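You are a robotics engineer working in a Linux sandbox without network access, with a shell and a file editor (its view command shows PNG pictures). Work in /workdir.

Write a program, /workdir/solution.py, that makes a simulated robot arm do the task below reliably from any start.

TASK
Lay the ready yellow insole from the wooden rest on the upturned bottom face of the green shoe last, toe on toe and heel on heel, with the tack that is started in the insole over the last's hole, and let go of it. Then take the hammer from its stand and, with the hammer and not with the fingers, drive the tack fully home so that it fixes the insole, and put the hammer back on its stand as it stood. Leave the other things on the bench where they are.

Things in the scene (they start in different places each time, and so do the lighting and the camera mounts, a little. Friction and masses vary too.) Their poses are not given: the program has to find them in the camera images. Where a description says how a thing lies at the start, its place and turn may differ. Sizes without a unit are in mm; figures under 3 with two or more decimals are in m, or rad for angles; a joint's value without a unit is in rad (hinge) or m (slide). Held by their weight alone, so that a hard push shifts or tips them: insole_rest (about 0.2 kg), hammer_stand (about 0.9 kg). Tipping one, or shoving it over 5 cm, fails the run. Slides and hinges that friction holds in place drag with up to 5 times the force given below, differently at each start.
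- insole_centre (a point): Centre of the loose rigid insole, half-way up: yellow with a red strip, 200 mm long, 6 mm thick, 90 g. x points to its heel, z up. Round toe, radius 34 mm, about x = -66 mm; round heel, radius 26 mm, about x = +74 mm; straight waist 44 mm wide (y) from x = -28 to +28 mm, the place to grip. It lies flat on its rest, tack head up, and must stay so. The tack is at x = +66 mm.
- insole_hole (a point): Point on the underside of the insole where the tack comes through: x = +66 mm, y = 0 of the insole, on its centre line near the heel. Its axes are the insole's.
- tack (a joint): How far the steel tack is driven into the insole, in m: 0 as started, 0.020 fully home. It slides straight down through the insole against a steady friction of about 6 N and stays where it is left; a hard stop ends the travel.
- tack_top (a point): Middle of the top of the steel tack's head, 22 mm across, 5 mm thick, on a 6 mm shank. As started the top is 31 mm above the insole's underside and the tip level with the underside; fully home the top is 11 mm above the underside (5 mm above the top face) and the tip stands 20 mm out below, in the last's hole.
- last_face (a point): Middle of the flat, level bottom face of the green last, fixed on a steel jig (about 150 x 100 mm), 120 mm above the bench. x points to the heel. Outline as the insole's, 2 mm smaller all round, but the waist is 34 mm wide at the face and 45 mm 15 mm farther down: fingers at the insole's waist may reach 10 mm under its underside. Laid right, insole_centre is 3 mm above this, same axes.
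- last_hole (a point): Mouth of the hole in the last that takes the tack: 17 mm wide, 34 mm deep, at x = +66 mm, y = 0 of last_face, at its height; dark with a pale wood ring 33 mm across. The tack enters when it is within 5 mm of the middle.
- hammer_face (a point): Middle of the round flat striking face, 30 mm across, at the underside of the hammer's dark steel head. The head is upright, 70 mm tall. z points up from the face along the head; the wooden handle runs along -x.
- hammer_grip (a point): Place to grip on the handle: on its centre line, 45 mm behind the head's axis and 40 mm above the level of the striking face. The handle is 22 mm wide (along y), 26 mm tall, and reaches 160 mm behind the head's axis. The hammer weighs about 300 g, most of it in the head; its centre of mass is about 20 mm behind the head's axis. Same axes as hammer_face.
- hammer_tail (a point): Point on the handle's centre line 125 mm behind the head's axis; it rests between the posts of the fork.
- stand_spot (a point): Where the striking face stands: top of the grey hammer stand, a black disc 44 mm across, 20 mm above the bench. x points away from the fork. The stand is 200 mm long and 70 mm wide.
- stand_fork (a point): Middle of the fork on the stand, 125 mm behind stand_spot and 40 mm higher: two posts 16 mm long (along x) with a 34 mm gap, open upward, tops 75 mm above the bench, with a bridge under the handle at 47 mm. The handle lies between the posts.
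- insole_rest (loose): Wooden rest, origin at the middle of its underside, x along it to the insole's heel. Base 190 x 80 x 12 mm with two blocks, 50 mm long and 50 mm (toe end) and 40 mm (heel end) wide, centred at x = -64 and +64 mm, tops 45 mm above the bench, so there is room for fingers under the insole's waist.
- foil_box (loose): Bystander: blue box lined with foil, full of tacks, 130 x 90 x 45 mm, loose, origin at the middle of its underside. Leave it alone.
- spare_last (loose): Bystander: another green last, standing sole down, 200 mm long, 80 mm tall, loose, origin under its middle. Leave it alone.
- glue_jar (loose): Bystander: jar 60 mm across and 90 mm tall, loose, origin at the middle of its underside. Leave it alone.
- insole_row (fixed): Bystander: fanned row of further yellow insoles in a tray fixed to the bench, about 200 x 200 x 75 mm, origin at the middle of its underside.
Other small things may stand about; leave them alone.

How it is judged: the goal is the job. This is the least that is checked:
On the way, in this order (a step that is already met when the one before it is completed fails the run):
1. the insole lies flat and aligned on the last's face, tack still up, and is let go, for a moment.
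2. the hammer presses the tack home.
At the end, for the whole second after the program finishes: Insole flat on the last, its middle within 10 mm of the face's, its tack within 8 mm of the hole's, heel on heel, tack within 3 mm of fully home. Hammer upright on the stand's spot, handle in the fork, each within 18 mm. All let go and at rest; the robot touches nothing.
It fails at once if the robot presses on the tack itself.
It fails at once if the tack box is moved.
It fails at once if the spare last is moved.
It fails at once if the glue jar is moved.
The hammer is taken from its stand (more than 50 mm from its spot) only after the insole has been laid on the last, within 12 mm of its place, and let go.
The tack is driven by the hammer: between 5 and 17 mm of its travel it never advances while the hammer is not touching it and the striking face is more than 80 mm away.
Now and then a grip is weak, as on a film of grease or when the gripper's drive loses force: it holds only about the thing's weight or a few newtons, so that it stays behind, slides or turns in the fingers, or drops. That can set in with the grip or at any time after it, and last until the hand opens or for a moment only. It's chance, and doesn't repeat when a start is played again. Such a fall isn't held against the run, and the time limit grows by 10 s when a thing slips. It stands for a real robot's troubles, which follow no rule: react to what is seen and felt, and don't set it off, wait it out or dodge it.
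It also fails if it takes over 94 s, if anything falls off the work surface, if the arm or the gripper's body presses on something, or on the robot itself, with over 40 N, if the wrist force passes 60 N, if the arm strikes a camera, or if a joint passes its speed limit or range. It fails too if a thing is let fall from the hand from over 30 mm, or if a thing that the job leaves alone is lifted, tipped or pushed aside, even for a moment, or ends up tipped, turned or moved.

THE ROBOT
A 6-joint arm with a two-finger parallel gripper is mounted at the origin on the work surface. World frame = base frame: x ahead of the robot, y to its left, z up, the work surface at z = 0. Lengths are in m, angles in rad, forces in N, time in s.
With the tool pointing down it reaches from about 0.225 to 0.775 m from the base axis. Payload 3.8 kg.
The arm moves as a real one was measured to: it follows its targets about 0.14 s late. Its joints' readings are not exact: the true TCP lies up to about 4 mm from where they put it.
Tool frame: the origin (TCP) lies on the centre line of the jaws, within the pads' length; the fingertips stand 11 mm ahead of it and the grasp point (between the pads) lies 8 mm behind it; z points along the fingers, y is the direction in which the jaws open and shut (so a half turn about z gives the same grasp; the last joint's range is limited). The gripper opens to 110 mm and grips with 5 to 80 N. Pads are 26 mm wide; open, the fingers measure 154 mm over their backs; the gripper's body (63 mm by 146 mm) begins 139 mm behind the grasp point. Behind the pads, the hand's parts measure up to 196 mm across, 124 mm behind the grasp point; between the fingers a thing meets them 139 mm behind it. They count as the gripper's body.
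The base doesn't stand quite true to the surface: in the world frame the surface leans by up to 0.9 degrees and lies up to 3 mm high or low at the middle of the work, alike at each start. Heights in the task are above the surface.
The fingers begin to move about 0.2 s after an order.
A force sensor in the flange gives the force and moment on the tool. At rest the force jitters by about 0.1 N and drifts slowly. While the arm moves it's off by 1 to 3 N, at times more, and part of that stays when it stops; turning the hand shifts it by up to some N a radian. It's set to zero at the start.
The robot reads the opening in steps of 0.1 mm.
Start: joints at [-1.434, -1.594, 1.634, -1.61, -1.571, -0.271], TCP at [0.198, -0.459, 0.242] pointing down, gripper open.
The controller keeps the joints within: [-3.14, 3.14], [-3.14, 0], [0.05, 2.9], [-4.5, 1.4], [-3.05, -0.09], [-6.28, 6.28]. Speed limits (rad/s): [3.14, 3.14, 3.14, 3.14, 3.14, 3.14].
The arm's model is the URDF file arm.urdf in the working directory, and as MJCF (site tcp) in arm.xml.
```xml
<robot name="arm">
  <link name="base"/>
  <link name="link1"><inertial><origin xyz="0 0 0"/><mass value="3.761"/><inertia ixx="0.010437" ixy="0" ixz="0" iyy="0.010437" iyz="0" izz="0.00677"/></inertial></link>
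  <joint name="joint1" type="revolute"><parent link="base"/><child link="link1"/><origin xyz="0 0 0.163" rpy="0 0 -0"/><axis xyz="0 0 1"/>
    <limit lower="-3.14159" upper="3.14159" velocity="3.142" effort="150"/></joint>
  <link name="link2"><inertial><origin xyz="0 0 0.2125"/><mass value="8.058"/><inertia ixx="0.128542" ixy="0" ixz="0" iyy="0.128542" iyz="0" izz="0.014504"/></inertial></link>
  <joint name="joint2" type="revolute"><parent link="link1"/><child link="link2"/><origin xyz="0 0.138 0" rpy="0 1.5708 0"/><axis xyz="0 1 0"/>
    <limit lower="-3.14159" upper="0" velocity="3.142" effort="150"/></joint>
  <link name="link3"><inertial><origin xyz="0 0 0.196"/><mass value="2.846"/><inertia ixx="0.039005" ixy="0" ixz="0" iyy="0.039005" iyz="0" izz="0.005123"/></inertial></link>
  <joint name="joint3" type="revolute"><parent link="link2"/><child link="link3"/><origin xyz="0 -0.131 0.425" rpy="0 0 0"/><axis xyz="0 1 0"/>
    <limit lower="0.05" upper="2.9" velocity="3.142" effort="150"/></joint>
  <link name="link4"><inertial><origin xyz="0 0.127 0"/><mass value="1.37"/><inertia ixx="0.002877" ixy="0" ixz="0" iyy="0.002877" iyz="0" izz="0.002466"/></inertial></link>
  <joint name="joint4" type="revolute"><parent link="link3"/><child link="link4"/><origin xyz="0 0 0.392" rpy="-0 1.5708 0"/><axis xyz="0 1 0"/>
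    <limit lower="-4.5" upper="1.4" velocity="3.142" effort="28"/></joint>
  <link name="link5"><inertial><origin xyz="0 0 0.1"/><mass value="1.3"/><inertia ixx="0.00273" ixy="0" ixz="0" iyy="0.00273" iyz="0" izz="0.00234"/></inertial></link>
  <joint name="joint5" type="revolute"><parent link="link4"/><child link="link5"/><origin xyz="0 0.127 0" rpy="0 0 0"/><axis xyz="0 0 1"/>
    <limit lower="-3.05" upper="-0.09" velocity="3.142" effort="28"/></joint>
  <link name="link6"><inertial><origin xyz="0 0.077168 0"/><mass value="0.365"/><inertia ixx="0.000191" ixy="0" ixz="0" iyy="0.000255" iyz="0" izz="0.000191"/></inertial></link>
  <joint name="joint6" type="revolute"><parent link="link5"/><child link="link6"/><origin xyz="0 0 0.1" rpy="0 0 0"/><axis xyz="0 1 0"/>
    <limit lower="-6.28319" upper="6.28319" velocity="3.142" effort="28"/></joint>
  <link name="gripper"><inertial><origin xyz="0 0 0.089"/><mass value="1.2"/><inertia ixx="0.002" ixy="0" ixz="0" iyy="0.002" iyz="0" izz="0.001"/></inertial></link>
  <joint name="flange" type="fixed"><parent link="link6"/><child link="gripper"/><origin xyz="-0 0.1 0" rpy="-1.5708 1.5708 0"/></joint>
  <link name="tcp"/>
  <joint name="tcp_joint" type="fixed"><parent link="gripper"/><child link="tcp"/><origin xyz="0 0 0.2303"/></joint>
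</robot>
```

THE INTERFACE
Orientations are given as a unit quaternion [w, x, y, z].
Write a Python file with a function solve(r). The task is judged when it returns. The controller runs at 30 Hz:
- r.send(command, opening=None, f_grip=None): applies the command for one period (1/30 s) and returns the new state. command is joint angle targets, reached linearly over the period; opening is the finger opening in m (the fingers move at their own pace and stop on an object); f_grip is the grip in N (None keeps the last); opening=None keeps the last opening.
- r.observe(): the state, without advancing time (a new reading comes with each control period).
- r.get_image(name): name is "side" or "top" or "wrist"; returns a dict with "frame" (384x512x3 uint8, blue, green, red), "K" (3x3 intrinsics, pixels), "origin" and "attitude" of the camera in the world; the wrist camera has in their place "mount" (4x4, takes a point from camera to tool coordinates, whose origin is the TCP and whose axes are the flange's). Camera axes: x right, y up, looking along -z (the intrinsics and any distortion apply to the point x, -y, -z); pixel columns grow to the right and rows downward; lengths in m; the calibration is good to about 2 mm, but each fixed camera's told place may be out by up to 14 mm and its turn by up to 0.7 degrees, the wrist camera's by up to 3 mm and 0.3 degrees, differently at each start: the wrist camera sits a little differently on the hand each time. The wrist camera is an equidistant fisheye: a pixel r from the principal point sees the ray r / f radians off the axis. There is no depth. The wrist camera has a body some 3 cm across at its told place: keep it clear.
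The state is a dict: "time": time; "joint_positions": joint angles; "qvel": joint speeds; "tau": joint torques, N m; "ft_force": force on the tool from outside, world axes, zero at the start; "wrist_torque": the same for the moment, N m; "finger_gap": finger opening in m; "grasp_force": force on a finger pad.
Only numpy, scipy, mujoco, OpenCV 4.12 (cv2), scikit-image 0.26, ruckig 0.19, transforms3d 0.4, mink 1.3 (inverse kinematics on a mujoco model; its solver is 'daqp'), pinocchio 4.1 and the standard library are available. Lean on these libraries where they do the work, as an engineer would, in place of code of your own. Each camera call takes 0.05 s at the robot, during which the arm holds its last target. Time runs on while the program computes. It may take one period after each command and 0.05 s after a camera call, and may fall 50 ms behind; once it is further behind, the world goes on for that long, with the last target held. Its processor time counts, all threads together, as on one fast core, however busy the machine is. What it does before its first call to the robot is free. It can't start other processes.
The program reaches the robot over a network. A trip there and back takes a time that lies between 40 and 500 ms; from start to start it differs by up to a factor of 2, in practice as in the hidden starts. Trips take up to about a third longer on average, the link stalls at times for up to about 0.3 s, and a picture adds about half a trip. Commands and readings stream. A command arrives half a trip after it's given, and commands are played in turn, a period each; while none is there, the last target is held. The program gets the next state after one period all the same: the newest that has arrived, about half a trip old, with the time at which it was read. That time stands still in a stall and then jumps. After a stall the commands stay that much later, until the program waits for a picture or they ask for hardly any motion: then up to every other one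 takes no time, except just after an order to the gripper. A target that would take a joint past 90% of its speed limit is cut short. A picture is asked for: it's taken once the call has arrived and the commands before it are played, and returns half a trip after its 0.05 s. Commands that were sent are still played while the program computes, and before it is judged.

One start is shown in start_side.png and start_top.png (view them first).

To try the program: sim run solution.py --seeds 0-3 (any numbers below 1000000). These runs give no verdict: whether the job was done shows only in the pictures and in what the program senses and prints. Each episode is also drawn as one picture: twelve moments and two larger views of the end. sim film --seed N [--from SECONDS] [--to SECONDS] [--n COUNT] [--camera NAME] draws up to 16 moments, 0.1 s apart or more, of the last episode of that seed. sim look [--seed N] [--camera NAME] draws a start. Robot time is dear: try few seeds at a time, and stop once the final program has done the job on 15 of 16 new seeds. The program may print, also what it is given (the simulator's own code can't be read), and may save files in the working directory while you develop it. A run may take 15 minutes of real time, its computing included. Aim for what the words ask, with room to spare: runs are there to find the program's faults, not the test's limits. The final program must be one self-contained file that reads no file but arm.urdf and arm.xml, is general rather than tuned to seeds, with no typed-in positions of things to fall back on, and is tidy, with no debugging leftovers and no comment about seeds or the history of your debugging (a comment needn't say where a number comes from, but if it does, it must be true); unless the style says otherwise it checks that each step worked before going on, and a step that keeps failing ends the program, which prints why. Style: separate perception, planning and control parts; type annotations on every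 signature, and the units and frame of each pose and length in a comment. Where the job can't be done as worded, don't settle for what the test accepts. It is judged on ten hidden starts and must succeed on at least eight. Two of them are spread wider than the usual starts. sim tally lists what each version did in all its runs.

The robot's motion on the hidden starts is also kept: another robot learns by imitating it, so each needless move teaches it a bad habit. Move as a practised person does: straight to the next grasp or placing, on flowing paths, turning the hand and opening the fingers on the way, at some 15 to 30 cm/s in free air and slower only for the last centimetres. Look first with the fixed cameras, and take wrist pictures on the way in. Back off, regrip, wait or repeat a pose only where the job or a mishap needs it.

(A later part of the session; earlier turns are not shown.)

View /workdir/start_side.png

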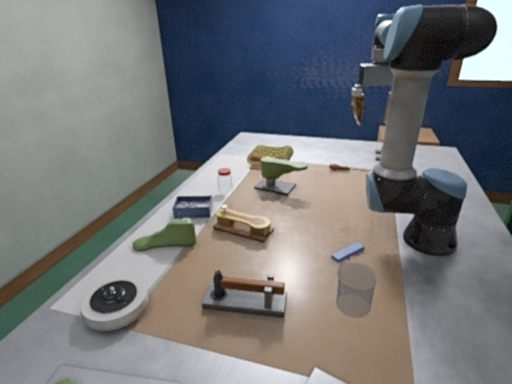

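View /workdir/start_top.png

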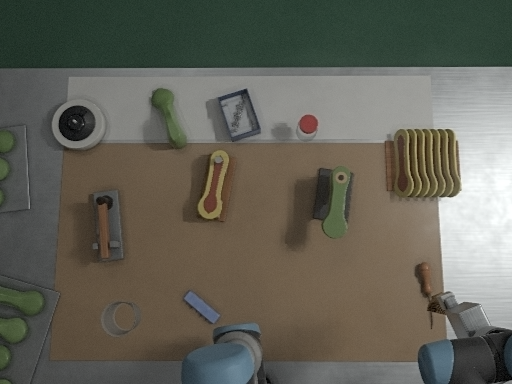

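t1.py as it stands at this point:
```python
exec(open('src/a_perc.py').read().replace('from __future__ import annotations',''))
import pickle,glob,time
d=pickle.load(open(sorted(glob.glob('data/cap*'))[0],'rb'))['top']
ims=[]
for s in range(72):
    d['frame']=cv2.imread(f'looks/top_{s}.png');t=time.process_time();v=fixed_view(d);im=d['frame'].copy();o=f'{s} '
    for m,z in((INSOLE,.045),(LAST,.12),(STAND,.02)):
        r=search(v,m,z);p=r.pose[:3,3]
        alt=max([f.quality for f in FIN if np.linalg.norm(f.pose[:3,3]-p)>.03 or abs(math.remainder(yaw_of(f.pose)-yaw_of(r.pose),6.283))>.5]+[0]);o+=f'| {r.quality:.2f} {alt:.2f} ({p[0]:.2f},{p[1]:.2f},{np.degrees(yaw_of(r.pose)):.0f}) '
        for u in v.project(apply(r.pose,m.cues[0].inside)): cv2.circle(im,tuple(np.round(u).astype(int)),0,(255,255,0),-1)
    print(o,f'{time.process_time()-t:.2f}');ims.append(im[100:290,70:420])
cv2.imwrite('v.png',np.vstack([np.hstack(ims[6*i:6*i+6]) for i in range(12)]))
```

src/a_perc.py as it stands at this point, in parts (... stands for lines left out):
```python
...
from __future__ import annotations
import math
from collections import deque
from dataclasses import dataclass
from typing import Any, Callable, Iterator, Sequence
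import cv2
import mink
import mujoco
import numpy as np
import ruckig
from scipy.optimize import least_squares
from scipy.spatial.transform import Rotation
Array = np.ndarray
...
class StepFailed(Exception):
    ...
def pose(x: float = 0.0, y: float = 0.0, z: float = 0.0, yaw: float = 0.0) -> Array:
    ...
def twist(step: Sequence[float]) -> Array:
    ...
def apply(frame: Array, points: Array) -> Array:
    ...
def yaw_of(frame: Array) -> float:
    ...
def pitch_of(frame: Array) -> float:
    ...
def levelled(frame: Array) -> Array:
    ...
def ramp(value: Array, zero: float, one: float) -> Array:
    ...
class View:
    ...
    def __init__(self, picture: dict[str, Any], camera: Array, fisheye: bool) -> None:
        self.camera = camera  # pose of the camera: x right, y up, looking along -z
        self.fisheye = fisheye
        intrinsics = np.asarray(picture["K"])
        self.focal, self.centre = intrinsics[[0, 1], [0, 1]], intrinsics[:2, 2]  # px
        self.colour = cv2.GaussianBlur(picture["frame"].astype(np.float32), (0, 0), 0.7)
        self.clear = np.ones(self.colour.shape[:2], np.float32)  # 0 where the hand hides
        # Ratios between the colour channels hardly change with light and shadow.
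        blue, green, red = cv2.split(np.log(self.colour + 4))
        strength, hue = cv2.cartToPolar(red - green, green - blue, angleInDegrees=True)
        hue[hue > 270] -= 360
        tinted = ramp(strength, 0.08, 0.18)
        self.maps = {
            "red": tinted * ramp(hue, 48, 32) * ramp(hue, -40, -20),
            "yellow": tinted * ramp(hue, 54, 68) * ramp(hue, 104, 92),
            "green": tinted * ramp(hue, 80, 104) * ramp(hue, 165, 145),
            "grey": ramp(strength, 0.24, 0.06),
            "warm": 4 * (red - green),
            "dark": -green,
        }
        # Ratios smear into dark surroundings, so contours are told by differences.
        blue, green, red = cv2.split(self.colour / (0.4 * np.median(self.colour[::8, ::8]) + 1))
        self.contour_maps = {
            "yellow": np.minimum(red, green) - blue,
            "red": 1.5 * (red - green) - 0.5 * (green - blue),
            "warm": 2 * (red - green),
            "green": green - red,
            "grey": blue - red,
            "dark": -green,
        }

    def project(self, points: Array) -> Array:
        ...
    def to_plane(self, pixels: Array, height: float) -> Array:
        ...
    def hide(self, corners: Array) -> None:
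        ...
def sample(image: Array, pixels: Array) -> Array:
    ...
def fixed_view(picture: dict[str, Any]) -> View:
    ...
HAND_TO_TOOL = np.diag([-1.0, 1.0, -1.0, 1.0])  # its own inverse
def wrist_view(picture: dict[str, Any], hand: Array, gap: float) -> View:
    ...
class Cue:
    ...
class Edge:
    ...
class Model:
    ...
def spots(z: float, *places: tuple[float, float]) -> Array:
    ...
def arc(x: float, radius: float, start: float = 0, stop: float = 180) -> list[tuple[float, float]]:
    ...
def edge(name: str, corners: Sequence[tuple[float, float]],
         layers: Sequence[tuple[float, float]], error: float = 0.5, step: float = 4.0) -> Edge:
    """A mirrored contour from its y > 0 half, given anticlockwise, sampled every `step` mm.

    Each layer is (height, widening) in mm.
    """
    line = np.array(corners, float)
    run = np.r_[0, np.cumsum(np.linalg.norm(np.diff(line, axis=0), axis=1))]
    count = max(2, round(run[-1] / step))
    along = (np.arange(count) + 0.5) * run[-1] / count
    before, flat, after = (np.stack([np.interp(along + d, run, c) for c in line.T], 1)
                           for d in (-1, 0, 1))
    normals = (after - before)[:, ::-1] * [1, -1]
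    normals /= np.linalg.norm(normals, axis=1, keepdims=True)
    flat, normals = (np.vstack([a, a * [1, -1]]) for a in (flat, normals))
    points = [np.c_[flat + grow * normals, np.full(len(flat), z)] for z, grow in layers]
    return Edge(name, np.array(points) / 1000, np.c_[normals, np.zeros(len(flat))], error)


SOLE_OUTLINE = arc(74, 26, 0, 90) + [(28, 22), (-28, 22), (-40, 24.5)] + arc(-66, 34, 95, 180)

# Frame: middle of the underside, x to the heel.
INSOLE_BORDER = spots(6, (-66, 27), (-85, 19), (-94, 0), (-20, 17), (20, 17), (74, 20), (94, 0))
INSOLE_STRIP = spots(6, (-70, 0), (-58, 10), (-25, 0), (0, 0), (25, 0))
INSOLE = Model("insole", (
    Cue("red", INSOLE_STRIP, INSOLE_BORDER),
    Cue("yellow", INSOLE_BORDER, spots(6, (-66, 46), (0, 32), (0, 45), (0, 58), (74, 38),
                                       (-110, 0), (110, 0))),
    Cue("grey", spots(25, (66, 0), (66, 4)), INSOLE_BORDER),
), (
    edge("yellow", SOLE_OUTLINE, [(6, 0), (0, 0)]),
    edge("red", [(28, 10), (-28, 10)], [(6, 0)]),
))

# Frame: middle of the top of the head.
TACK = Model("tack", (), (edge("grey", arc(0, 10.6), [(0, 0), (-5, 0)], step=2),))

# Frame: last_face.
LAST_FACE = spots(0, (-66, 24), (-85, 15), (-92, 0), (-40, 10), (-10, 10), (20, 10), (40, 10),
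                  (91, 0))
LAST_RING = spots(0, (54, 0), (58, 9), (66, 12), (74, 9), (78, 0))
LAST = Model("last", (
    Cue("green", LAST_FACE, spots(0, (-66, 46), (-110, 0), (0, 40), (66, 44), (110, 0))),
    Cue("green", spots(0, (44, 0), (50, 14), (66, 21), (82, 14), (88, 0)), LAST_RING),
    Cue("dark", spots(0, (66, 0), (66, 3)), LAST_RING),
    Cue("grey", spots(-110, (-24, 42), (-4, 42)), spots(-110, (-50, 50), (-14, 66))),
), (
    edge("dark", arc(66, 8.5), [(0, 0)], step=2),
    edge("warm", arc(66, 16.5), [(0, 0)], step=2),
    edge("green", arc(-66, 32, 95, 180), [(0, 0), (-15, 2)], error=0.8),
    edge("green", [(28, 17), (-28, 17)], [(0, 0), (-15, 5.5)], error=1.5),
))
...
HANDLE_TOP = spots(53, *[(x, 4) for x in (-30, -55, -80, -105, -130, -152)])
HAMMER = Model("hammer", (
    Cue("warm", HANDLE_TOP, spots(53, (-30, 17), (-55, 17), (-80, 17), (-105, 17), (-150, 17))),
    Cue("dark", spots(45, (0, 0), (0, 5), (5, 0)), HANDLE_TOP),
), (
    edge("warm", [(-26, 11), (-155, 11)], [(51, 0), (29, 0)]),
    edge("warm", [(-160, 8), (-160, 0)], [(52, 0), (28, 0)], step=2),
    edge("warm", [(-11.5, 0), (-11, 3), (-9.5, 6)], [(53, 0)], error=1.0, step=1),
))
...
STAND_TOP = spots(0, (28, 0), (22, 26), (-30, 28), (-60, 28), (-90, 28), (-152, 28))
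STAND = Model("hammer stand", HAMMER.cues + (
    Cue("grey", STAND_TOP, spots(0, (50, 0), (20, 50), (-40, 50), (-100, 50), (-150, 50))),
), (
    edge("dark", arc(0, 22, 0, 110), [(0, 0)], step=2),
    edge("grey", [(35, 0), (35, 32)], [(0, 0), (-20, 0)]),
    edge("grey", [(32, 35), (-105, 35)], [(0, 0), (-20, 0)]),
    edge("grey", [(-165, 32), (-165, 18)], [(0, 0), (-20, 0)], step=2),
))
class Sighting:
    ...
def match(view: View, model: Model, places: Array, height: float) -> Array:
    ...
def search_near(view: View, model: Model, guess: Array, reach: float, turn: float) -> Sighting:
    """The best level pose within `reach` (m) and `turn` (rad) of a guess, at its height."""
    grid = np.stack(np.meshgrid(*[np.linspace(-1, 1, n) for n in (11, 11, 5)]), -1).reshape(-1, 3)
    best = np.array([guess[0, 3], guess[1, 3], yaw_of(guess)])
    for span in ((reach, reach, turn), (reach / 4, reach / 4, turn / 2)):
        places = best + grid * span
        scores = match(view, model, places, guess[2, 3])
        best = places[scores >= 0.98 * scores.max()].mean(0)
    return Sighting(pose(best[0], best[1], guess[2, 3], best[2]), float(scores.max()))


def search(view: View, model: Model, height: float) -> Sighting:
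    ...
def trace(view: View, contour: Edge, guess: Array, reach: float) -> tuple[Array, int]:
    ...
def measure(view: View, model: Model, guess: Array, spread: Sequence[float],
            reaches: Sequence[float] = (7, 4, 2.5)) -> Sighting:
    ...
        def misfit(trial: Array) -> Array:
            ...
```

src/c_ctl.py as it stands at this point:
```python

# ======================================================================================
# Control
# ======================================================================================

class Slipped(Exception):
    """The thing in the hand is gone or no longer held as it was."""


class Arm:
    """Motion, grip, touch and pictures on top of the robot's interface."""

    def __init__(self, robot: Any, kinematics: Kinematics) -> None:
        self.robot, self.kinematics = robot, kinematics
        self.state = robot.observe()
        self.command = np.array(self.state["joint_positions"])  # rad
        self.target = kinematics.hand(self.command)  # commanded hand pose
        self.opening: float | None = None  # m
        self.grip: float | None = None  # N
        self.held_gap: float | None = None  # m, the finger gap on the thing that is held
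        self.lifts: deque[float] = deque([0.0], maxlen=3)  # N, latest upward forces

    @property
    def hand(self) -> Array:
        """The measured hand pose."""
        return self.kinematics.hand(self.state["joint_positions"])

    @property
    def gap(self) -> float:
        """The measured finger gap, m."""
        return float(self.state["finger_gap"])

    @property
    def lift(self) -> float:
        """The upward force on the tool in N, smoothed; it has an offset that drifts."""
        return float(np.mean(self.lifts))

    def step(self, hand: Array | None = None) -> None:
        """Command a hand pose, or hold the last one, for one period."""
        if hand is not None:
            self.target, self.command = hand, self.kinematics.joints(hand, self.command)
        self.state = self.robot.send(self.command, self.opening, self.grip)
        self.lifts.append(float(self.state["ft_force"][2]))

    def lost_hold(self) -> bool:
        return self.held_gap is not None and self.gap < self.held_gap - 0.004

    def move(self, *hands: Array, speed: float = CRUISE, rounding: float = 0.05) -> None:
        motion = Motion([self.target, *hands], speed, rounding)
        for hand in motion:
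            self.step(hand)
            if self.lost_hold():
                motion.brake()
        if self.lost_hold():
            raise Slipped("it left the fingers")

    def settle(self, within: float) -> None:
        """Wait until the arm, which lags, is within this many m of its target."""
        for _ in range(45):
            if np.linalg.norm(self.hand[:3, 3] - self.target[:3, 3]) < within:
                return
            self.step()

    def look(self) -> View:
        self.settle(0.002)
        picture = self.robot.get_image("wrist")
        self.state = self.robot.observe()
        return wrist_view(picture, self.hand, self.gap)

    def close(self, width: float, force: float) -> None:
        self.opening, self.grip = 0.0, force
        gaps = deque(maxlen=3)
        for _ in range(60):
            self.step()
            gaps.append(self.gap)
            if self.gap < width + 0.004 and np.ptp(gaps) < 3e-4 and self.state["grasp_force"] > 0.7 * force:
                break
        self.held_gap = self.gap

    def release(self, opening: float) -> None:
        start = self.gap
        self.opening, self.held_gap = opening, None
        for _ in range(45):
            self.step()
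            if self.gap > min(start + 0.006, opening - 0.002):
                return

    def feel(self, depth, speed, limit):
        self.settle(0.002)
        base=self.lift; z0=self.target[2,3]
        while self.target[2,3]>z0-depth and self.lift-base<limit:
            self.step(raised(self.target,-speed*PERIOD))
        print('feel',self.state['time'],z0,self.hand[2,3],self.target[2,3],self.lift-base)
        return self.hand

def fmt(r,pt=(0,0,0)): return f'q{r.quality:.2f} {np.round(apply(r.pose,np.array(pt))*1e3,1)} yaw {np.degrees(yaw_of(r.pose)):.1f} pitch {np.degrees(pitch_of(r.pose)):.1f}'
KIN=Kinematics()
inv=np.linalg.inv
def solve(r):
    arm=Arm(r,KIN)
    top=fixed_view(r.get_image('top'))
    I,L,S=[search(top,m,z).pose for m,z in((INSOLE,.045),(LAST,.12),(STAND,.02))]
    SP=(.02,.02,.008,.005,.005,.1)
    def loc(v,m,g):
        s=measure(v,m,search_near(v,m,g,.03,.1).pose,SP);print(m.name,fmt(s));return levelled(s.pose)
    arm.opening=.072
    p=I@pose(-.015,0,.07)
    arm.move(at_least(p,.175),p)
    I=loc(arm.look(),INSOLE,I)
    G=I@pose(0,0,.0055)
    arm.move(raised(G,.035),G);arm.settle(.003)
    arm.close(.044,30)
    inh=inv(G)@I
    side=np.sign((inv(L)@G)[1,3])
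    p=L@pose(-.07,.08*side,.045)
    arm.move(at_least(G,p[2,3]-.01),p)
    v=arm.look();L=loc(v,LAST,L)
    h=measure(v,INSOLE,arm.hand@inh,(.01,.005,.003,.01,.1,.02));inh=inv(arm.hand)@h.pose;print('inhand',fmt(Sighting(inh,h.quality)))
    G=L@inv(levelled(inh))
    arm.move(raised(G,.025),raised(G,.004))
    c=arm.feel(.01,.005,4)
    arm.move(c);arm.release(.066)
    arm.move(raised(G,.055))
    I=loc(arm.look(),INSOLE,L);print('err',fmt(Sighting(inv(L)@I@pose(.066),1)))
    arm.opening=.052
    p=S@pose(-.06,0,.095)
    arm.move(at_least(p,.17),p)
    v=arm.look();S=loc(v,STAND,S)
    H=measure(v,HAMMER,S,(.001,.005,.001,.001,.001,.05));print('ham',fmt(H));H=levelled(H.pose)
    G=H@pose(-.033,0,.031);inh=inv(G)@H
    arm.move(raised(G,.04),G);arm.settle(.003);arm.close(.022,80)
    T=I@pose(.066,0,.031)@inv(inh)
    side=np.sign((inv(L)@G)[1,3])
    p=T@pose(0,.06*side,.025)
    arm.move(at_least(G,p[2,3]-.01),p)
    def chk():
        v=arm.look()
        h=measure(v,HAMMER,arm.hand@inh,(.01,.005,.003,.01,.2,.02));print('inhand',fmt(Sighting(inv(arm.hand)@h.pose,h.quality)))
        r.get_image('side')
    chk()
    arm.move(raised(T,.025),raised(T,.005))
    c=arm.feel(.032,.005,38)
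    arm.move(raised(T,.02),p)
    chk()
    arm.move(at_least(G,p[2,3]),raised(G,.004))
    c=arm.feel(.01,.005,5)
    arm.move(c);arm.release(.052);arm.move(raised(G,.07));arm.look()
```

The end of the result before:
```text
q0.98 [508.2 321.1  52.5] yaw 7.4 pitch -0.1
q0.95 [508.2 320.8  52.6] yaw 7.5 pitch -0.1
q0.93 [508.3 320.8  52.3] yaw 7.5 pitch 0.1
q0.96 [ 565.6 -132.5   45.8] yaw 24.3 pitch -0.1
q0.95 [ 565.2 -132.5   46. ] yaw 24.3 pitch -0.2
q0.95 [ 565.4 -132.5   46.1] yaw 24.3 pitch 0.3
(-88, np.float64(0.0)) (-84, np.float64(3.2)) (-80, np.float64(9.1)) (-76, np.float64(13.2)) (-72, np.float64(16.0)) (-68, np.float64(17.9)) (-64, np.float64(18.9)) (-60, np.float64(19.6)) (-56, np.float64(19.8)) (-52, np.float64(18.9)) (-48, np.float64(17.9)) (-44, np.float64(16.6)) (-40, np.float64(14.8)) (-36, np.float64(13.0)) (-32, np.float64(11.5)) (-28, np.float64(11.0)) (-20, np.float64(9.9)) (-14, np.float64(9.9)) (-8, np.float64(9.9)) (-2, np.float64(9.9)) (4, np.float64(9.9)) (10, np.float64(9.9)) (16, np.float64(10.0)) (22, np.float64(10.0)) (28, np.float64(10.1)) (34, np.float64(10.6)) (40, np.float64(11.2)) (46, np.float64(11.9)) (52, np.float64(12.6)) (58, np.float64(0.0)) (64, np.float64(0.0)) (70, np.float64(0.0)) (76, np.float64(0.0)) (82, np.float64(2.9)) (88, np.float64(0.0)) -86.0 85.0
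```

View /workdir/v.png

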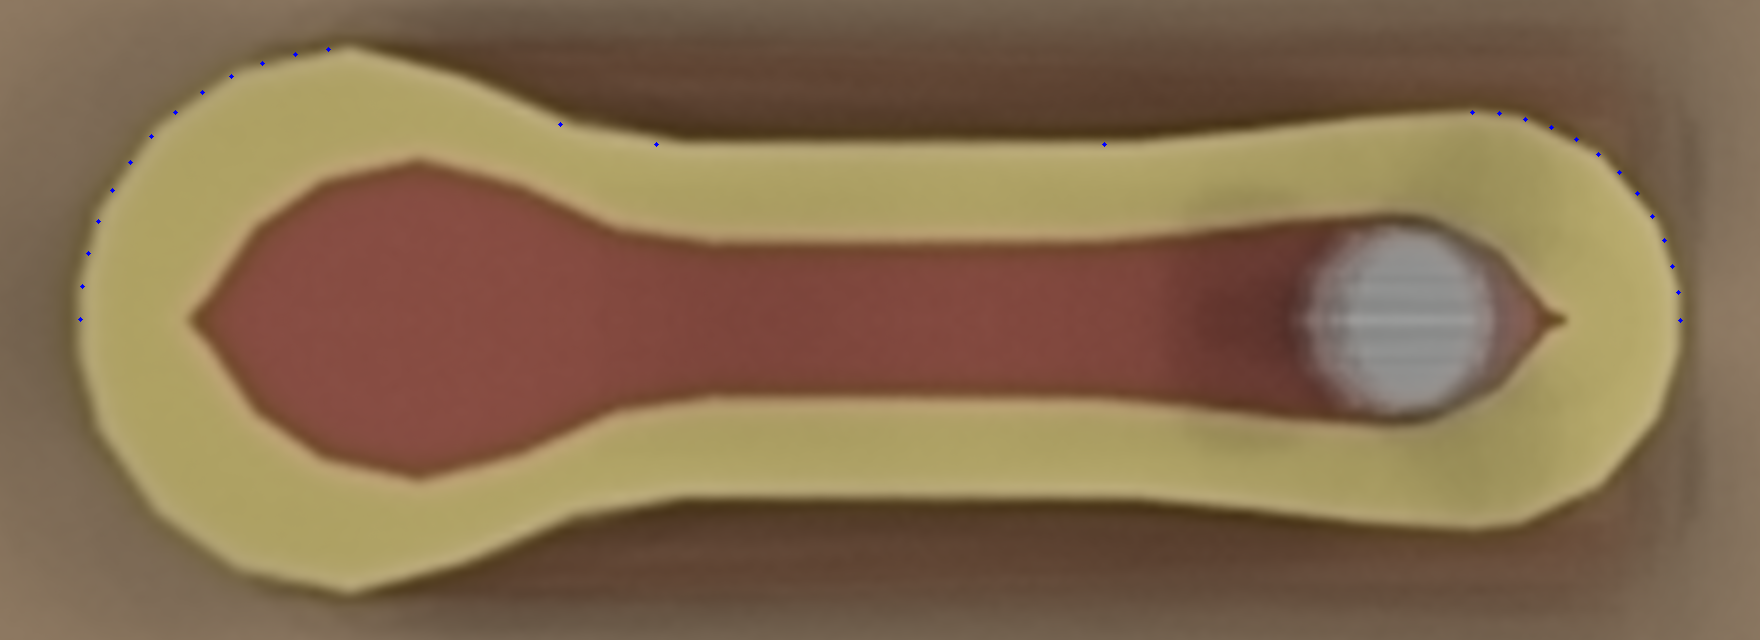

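```bash
cd /workdir; python - <<'E'
p='src/a_perc.py';s=open(p).read()
a=s.index('SOLE_OUTLINE =');b=s.index('# Frame: middle of the underside')
s=s[:a]+s[b:]
s=s.replace('''    edge("yellow", SOLE_OUTLINE, [(6, 0), (0, 0)]),
    edge("red", [(28, 10), (-28, 10)], [(6, 0)]),
''','''    edge("yellow", [(100, 0), (100, 2), (97.2, 12.2), (90.3, 20.5), (80, 25.4), (74, 26),
                    (60, 25.2), (46, 23.3), (32, 22), (-25, 22), (-38.7, 24.7), (-52, 30.5),
                    (-66, 34), (-80.3, 31), (-90.3, 24), (-97.5, 13.5), (-100, 3), (-100, 0)],
         [(6, 0), (0, 0)]),
    edge("red", [(83.5, 1.2), (77.5, 8.3)], [(6, 0)], step=2),
    edge("red", [(44, 11.4), (28, 9.7), (-21, 9.7), (-33, 11.3), (-45, 16.8), (-57.8, 20),
                 (-69.8, 17.2), (-77.8, 11.5), (-86.2, 0)], [(6, 0)]),
''')
s=s.replace('''spots(-110, (-24, 42), (-4, 42)), spots(-110, (-50, 50), (-14, 66))''','''spots(-110, (-24, 30), (-24, 43), (-4, 43)), spots(-110, (-50, 50), (-14, 66))''') if 0 else s
open(p,'w').write(s)
E
cat > t5.py <<'E'
exec(open('an.py').read())
inv=np.linalg.inv;o=[];o2=[]
for tag in (88453,73426):
    log,imgs=load(tag);W=[wv(i) for i in imgs if i[0]=='wrist'];H=[fk(i[3]['joint_positions']) for i in imgs if i[0]=='wrist'];top=fixed_view(imgs[0][1])
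    I,L,S=[search(top,m,z).pose for m,z in((INSOLE,.045),(LAST,.12),(STAND,.02))]
    loc=lambda v,m,g: measure(v,m,search_near(v,m,g,.03,.1).pose,SP)
    print('ins',fmt(loc(W[0],INSOLE,I)));L=loc(W[1],LAST,L);print('last',fmt(L))
    a=measure(W[1],INSOLE,H[1]@pose(0,0,-.0055),(.01,.005,.003,.01,.1,.02));print('inh',fmt(Sighting(inv(H[1])@a.pose,a.quality)))
    I=loc(W[2],INSOLE,L.pose);print('laid',fmt(I))
    for k in (3,6):
        S2=loc(W[k],STAND,S);print('stand',fmt(S2));print('  ham',fmt(measure(W[k],HAMMER,S2.pose,(.005,.005,.003,.005,.01,.03))))
    for k in (4,5):
        a=measure(W[k],HAMMER,H[k]@pose(.033,0,-.031),(.01,.005,.003,.01,.2,.02));print('inh',fmt(Sighting(inv(H[k])@a.pose,a.quality)))
        o.append(draw(W[k],[(HAMMER,a.pose)],5)[750:1800,1000:1450])
        b=measure(W[k],INSOLE,I.pose,(.003,.003,.001,.002,.002,.01))
        t=measure(W[k],TACK,b.pose@pose(.066,0,.021),(.0001,.0001,.02,.001,.001,.001));print('   tack',fmt(b),fmt(Sighting(inv(b.pose)@t.pose,t.quality)))
cv2.imwrite('v.png',np.hstack(o))
log,imgs=load(61887)
w=[i[1]['frame'] for i in imgs if i[0]=='wrist'][1::2]
s=[i[1]['frame'] for i in load(88453)[1] if i[0]=='side']
cv2.imwrite('v2.png',np.hstack([cv2.resize(x,None,fx=6,fy=6,interpolation=cv2.INTER_CUBIC) for x in (w[1][30:130,70:170],s[0][140:240,180:280],cv2.imread('start_side.png')[240:340,195:295])]))
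E
python t5.py
```

View /workdir/v.png

View /workdir/v2.png

```text
ins q1.00 [ 577.1 -222.9   46.7] yaw -13.0 pitch 0.2
last q0.93 [583.6 198.7 126.7] yaw 20.9 pitch 0.1
inh q0.99 [ 0.1  2.1 -4.3] yaw 0.1 pitch 0.1
laid q1.00 [584.8 199.5 126.7] yaw 19.5 pitch -0.1
stand q0.84 [593.9 -52.3  15.5] yaw -26.3 pitch 1.6
  ham q0.94 [590.6 -51.9  15. ] yaw -25.8 pitch 1.8
stand q0.75 [592.7 -51.4  23.8] yaw -25.9 pitch 2.4
  ham q0.96 [592.1 -50.6  18.3] yaw -25.8 pitch 1.7
inh q1.00 [ 33.6   0.2 -30.6] yaw -0.5 pitch 3.3
   tack q0.99 [584.5 200.2 125. ] yaw 19.6 pitch -0.1 q1.00 [65.9  0.  30.4] yaw 0.0 pitch 0.0
inh q1.00 [ 32.6  -0.2 -30.4] yaw -0.7 pitch 4.1
   tack q0.99 [584.5 199.7 124.8] yaw 19.7 pitch -0.1 q1.00 [65.9  0.  12.2] yaw 0.0 pitch 0.0
ins q0.99 [516.9 377.4  52.2] yaw -3.9 pitch -0.2
last q0.95 [596.8 -12.5 123.2] yaw -18.5 pitch 0.1
inh q0.99 [-0.1 -0.5 -5.4] yaw 0.0 pitch 0.0
laid q1.00 [597.4 -11.9 123.8] yaw -18.9 pitch -0.2
stand q0.83 [ 531.7 -292.8   19.6] yaw -30.1 pitch 1.8
  ham q0.89 [ 531.3 -292.9   15. ] yaw -30.7 pitch 0.4
stand q0.90 [ 531.2 -292.6   22.5] yaw -30.1 pitch 2.7
  ham q0.90 [ 531.2 -293.8   16. ] yaw -30.8 pitch 0.9
inh q0.96 [ 31.5  -0.7 -31.6] yaw 0.3 pitch -2.5
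   tack q1.00 [597.9 -11.3 122.2] yaw -18.9 pitch -0.2 q0.94 [66.   0.1 30.1] yaw 0.0 pitch 0.0
inh q0.85 [ 33.   -1.8 -30.3] yaw 0.1 pitch -1.6
   tack q1.00 [599.5 -12.5 122.1] yaw -18.7 pitch -0.2 q0.97 [65.9  0.  10.1] yaw 0.0 pitch 0.0
```

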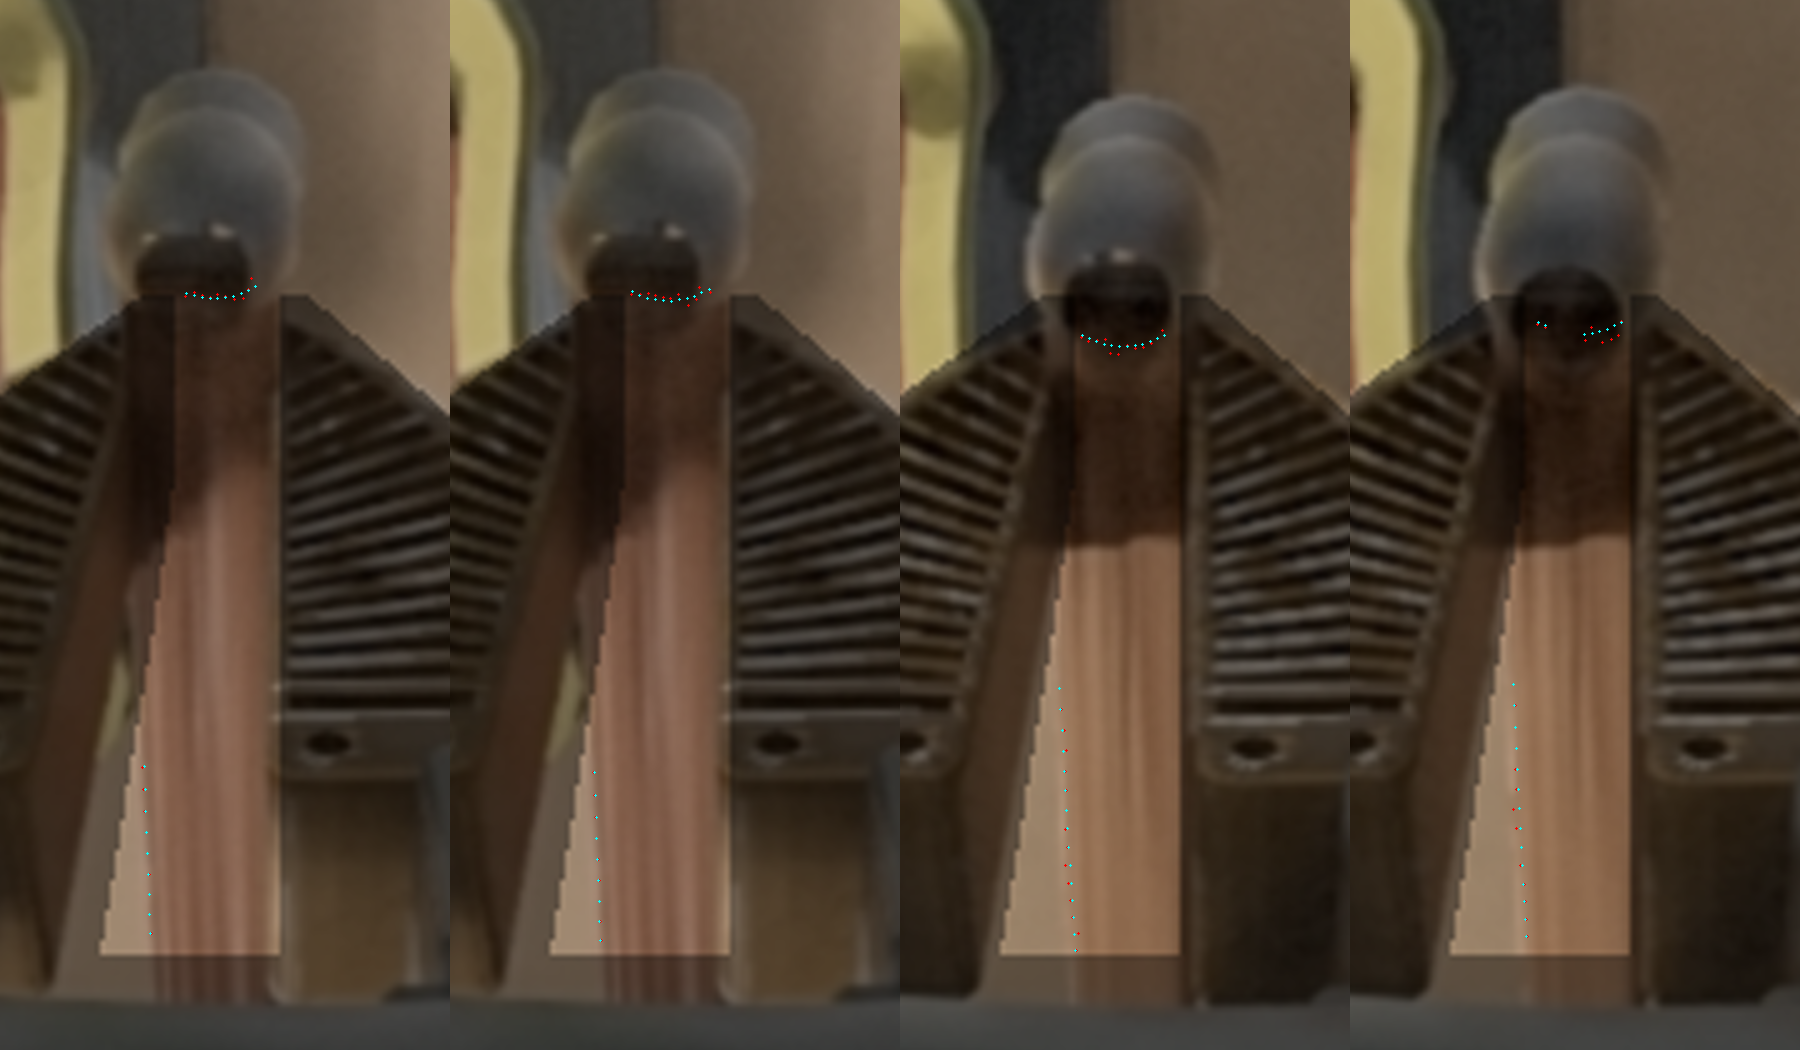

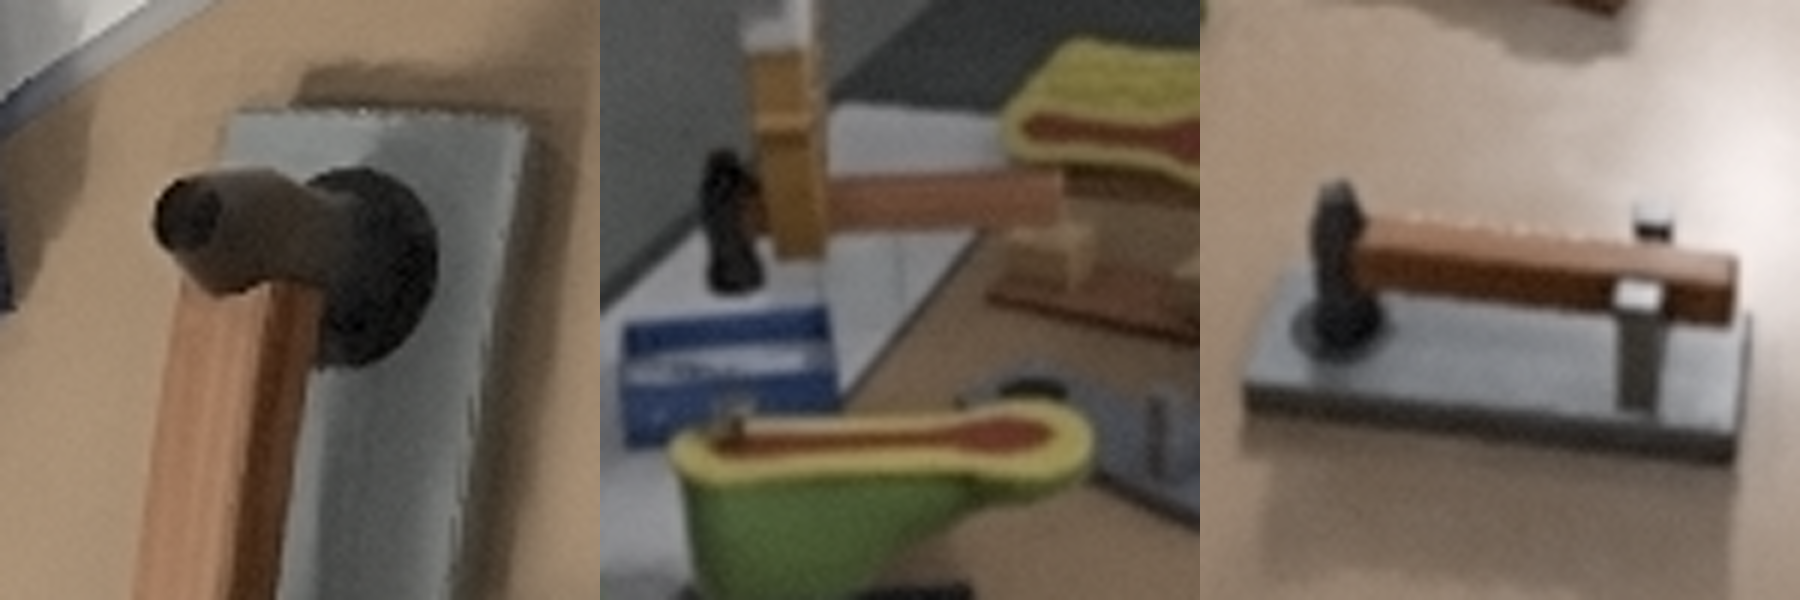

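```bash
cd /workdir; python - <<'E'
p='src/a_perc.py';s=open(p).read()
s=s.replace("for n in (11, 11, 5)]","for n in (13, 13, 5)]")
s=s.replace('''            "grey": blue - red,
''','''            "steel": blue - red,
            "grey": self.maps["grey"],
''').replace('edge("grey", arc(0, 10.6)','edge("steel", arc(0, 10.6)')
open(p,'w').write(s)
E
cat > src/c_ctl.py <<'E'

# ======================================================================================
# Control
# ======================================================================================

class Slipped(Exception):
    """The thing in the hand is gone, or is no longer held as it was."""


class Arm:
    """Motion, grip, touch and pictures on top of the robot's interface."""

    def __init__(self, robot: Any, kinematics: Kinematics) -> None:
        self.robot, self.kinematics = robot, kinematics
        self.state = robot.observe()
        self.command = np.array(self.state["joint_positions"])  # rad
        self.target = kinematics.hand(self.command)  # commanded hand pose
        self.opening: float | None = None  # m
        self.grip: float | None = None  # N
        self.held_gap: float | None = None  # m, finger gap on the thing that is held
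        self.forces: deque[float] = deque([0.0], maxlen=15)  # N, latest readings of world z
        self.zero = 0.0  # N, the reading without contact

    @property
    def hand(self) -> Array:
        """The measured hand pose."""
        return self.kinematics.hand(self.state["joint_positions"])

    @property
    def gap(self) -> float:
        """The measured finger gap, m."""
        return float(self.state["finger_gap"])

    @property
    def load(self) -> float:
        """The upward push on the tool since the last `tare`, N."""
        return float(np.mean(list(self.forces)[-2:])) - self.zero

    def tare(self) -> None:
        self.zero = float(np.median(self.forces))

    def step(self, hand: Array | None = None) -> None:
        """Command a hand pose, or hold the last one, for one period."""
        if hand is not None:
            self.target, self.command = hand, self.kinematics.joints(hand, self.command)
        self.state = self.robot.send(self.command, self.opening, self.grip)
        self.forces.append(float(self.state["ft_force"][2]))

    def lost_hold(self) -> bool:
        return self.held_gap is not None and self.gap < self.held_gap - 0.005

    def check_hold(self) -> None:
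        if self.lost_hold():
            self.held_gap = None
            raise Slipped("it left the fingers")

    def move(self, *hands: Array, speed: float = CRUISE, rounding: float = 0.07) -> None:
        """Run through hand poses; stop early if the thing in the hand is lost."""
        motion = Motion([self.target, *hands], speed, rounding)
        for hand in motion:
            self.step(hand)
            if self.lost_hold():
                motion.brake()
        self.check_hold()

    def settle(self, within: float) -> None:
        """Wait until the arm, which lags, is within this many m of its target."""
        for _ in range(30):
            if np.linalg.norm(self.hand[:3, 3] - self.target[:3, 3]) < within:
                return
            self.step()

    def creep(self, floor: float, limit: float, speed: float, lead: float) -> bool:
        """Go straight down until the load passes `limit` N (True) or the TCP is at z = floor.

        The command moves at `speed` m/s but stays within `lead` m of the measured height,
        which bounds the force even when the link stalls.
        """
        waited = 0
        while waited < 30:
            self.check_hold()
            height, commanded = self.hand[2, 3], self.target[2, 3]
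            if self.load > limit:
                return True
            if height < floor + 0.0004:
                return False
            lowest = max(height - lead, floor - max(self.load, 0) / ARM_STIFFNESS)
            drop = float(np.clip(commanded - lowest, 0, speed * PERIOD))
            waited = waited + 1 if drop < 2e-5 else 0
            self.step(raised(self.target, -drop))
        return self.load > limit / 2

    def ease_off(self, lift: float = 0.0) -> None:
        """Take the load off a contact by commanding the measured height plus `lift` m."""
        self.step(raised(self.target, self.hand[2, 3] + lift - self.target[2, 3]))

    def close(self, width: float, force: float) -> None:
        """Grip a thing `width` m wide with `force` N, and check that it is held firmly."""
        self.opening, self.grip = 0.0, force
        for _ in range(36):
            self.step()
            if abs(self.gap - width) < 0.006 and self.state["grasp_force"] > 0.7 * force:
                self.held_gap = min(self.gap, width - 0.002)
                return
        raise Slipped(f"the fingers closed to {1000 * self.gap:.0f} mm "
                      f"with {self.state['grasp_force']:.0f} N")

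    def release(self, opening: float) -> None:
        """Open to `opening` m and wait until the pads are off the thing."""
        free = min(self.gap + 0.005, opening - 0.002)
        self.opening, self.held_gap = opening, None
        for _ in range(45):
            self.step()
            if self.gap > free:
                return
        raise StepFailed("the fingers do not open")

    def look(self) -> View:
        """A wrist picture, taken once the arm has all but stopped."""
        self.settle(0.002)
        picture = self.robot.get_image("wrist")
        self.state = self.robot.observe()
        return wrist_view(picture, self.hand, self.gap)

    def look_from(self, name: str) -> View:
        """A picture from a fixed camera."""
        picture = self.robot.get_image(name)
        self.state = self.robot.observe()
        return fixed_view(picture)

ARM_STIFFNESS=9000.
E
cat > src/d_tmp.py <<'E'
def fmt(r,pt=(0,0,0)): return f'q{r.quality:.2f} {np.round(apply(r.pose,np.array(pt))*1e3,1)} yaw {np.degrees(yaw_of(r.pose)):.1f} pitch {np.degrees(pitch_of(r.pose)):.1f}'
KIN=Kinematics()
inv=np.linalg.inv
def solve(r):
  arm=Arm(r,KIN)
  try: job(r,arm)
  except Slipped as e:
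    print('SLIP',e,arm.state['time']);arm.release(.07);arm.move(at_least(arm.target,.22));arm.look();r.get_image('side');r.get_image('top')
def job(r,arm):
    top=arm.look_from('top')
    I,L,S=[search(top,m,z).pose for m,z in((INSOLE,.045),(LAST,.12),(STAND,.02))]
    SP=(.02,.02,.008,.005,.005,.1)
    def loc(v,m,g):
        s=measure(v,m,search_near(v,m,g,.036,.12).pose,SP);print(m.name,fmt(s));return levelled(s.pose)
    arm.opening=.072
    p=I@pose(-.015,0,.08)
    arm.move(at_least(p,.175),p)
    I2=loc(arm.look(),INSOLE,I);sh=pose(*(I2-I)[:2,3]);I=I2;L=sh@L;S=sh@S
    G=I@pose(0,0,.0055)
    arm.move(raised(G,.04),G);arm.settle(.008)
    arm.close(.044,30)
    inh=inv(G)@I
    side=np.sign((inv(L)@G)[1,3])
    p=L@pose(-.075,.09*side,.045)
    arm.move(at_least(G,p[2,3]-.005),p)
    v=arm.look();L=loc(v,LAST,L)
    h=measure(v,INSOLE,arm.hand@inh,(.01,.005,.005,.01,.1,.02));inh=inv(arm.hand)@h.pose;print('inhand',fmt(Sighting(inh,h.quality)))
    G=L@inv(levelled(inh))
    arm.move(raised(G,.028),raised(G,.003),rounding=.05);arm.tare()
    c=arm.creep(G[2,3]-.004,2.5,.006,.0015);print('touch',c,(arm.hand-G)[2,3]*1e3)
    arm.ease_off();arm.release(.066)
    arm.move(raised(G,.05))
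    I=loc(arm.look(),INSOLE,L);print('err',fmt(Sighting(inv(L)@I@pose(.066),1)))
    arm.opening=.054
    p=S@pose(-.06,0,.1)
    arm.move(at_least(p,.175),p)
    v=arm.look();S=loc(v,STAND,S)
    H=measure(v,HAMMER,S,(.0002,.005,.0002,.001,.001,.05));print('ham',fmt(H));H=levelled(H.pose)
    G=H@pose(-.029,0,.031);inh=inv(G)@H
    arm.move(raised(G,.055),G);arm.settle(.008);arm.close(.022,80);arm.look()
    T=I@pose(.066,0,.031)@inv(inh)
    p=raised(T,.025)
    arm.move(at_least(G,p[2,3]),p)
    arm.look();r.get_image('side')
    arm.move(raised(T,.006));arm.tare()
    c=arm.creep(T[2,3]-.012,3.5,.015,.004);z=arm.hand[2,3];print('tack',c,(z-T[2,3])*1e3,arm.state['time'])
    c=arm.creep(z-.0175,40,.018,.0045);f=arm.load;print(c,f,arm.state['time'])
    c=arm.creep(z-.025,f+7,.004,.0045);print('home',c,(z-arm.hand[2,3])*1e3,arm.state['time']);arm.ease_off()
    arm.move(p,at_least(G,p[2,3]),raised(G,.06))
    arm.look();r.get_image('side')
    arm.move(raised(G,.003));arm.tare()
    c=arm.creep(G[2,3]-.008,5,.006,.0015);print('stand',c,(arm.hand-G)[2,3]*1e3)
    arm.ease_off();arm.release(.054);arm.move(raised(G,.07));arm.look()
E
cat src/a_perc.py src/b_plan.py src/c_ctl.py src/d_tmp.py rec.py > dev.py; sim run dev.py --seeds 3,4,8,12,41,60 | grep -v drawn
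```

```text
seed 3: ran (25.96 s, 0.24 s of it while the program computed)
  peaks (forces smoothed over 0.04 s; joint_speed as a share of its limit): {'wrist_N': 18.81, 'joint_speed': 0.21}
  printed:
    insole q1.00 [ 477.7 -207.5   48.2] yaw -5.6 pitch -0.3
    last q0.88 [542.1 351.2 125.2] yaw 2.8 pitch -0.1
    inhand q1.00 [-0.   0.2 -5.6] yaw 0.1 pitch 0.3
    touch True 3.4580534240892247
    insole q1.00 [542.1 351.2 129.6] yaw 2.6 pitch -0.3
    err q1.00 [65.9 -0.2  4.5] yaw -0.2 pitch -0.0
    hammer stand q0.97 [639.   68.2  24.6] yaw -7.9 pitch 0.8
    ham q0.67 [639.3  67.   24.1] yaw -10.0 pitch -0.1
    tack True -3.019961530866616 17.025
    False 12.215623423475227 18.225
    home True 20.38280157952002 19.2167
    stand True -0.038634191494711645
    tag 94381
seed 4: ran (27.43 s, 0.19 s of it while the program computed)
  peaks (forces smoothed over 0.04 s; joint_speed as a share of its limit): {'wrist_N': 20.61, 'joint_speed': 0.27}
  printed:
    insole q1.00 [468.2 318.4  49.3] yaw 8.3 pitch 0.1
    last q0.89 [489.6 -66.6 120.6] yaw -18.9 pitch 0.2
    inhand q0.99 [ 0.1  0.  -5.5] yaw -0.1 pitch 0.4
    touch True -0.3390239515293769
    insole q0.99 [489.4 -66.6 121.3] yaw -18.8 pitch -0.0
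    err q1.00 [65.9  0.1  0.7] yaw 0.1 pitch -0.0
    hammer stand q0.97 [ 549.  -291.7   10.3] yaw -11.4 pitch 1.5
    ham q0.94 [ 548.6 -293.7   10.6] yaw -11.0 pitch 0.1
    tack True -9.462529774049433 18.6833
    False 12.010154521071739 19.8833
    home True 20.312483417594564 20.7417
    stand True -0.02650163749218226
    tag 15413
seed 8: ran (25.28 s, 0.24 s of it while the program computed)
  peaks (forces smoothed over 0.04 s; joint_speed as a share of its limit): {'wrist_N': 47.45, 'joint_speed': 0.26}
  printed:
    insole q1.00 [488.7 272.   52.2] yaw -31.9 pitch 0.0
    last q0.89 [ 512.5 -159.6  123.3] yaw -20.5 pitch 0.1
    inhand q1.00 [ 0.1  0.8 -5.2] yaw -0.1 pitch 0.2
    touch True -0.1544379959245168
    insole q1.00 [ 512.6 -159.9  123.5] yaw -20.4 pitch -0.2
    err q1.00 [66.2 -0.1  0.3] yaw 0.1 pitch -0.0
    hammer stand q0.96 [557.4 -32.7  20.4] yaw -0.9 pitch 0.5
    ham q0.75 [556.8 -33.9  20.5] yaw -1.4 pitch -0.0
    tack True -5.113964835842422 18.1833
    True 41.145564593383334 19.3083
    home True 11.73037841674543 19.625
    stand True 8.862523777683158
    tag 47849
seed 12: ran (27.57 s, 0.26 s of it while the program computed)
  peaks (forces smoothed over 0.04 s; joint_speed as a share of its limit): {'wrist_N': 15.1, 'joint_speed': 0.25}
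  printed:
    insole q1.00 [537.8 242.4  53.1] yaw -28.7 pitch -0.0
    last q0.89 [ 477.3 -189.6  123.6] yaw -14.8 pitch 0.5
    inhand q1.00 [ 0.1  0.4 -5.2] yaw -0.1 pitch 0.2
    touch True 0.5150762053089675
    insole q0.99 [ 477.4 -189.5  124.9] yaw -14.7 pitch -0.2
    err q1.00 [66.1  0.2  1.2] yaw 0.1 pitch -0.0
    hammer stand q0.94 [642.8  69.8  24. ] yaw 13.8 pitch 1.0
    ham q0.74 [644.   68.9  23.4] yaw 14.4 pitch -0.0
    tack True -4.652225139633092 18.7917
    False 6.753650601155893 19.8583
    home True 20.0311452072226 20.675
    stand True -0.018366048764401066
    tag 83483
seed 41: ran (32.0 s, 0.17 s of it while the program computed)
  peaks (forces smoothed over 0.04 s; joint_speed as a share of its limit): {'wrist_N': 19.36, 'joint_speed': 0.31}
  printed:
    insole q1.00 [526.6 -23.8  50.9] yaw -8.1 pitch 0.1
    last q0.92 [ 572.3 -317.4  122.1] yaw 15.8 pitch 0.1
    inhand q1.00 [ 0.1 -0.1 -5.5] yaw -0.0 pitch 0.4
    touch True 1.1459640510662894
    insole q1.00 [ 572.2 -317.6  123.8] yaw 15.8 pitch -0.2
    err q1.00 [65.9 -0.2  1.7] yaw -0.0 pitch -0.0
    hammer stand q0.93 [561.7 394.1  28.4] yaw 7.8 pitch 1.2
    ham q0.81 [560.7 393.7  28.7] yaw 7.3 pitch -0.0
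    tack True -2.615506454907768 20.95
    False 11.655298272565032 22.3333
    home True 20.402874350742533 23.3333
    stand True -0.03290107267604758
    tag 77990
seed 60: ran (34.4 s, 0.35 s of it while the program computed)
  peaks (forces smoothed over 0.04 s; joint_speed as a share of its limit): {'wrist_N': 19.75, 'joint_speed': 0.25}
  printed:
    insole q1.00 [527.8  91.7  48.7] yaw 29.5 pitch -0.2
    last q0.89 [513.1 347.8 125.3] yaw 22.0 pitch -0.2
    inhand q0.99 [-0.4 -1.8 -5.2] yaw -0.0 pitch -0.3
    touch True 1.381073533838706
    insole q1.00 [513.4 347.7 126.9] yaw 22.0 pitch -0.3
    err q1.00 [66.2 -0.2  1.6] yaw -0.0 pitch -0.0
    hammer stand q0.96 [ 444.6 -438.6   13. ] yaw -55.4 pitch 1.1
    ham q0.83 [ 443.2 -438.5   13.2] yaw -56.5 pitch -0.0
    tack True -6.702314442996126 22.4833
    False 11.455671435083516 24.0333
    home True 20.551863930216296 25.0917
    stand True -0.01431972131678283
    tag 32602
6 run
```

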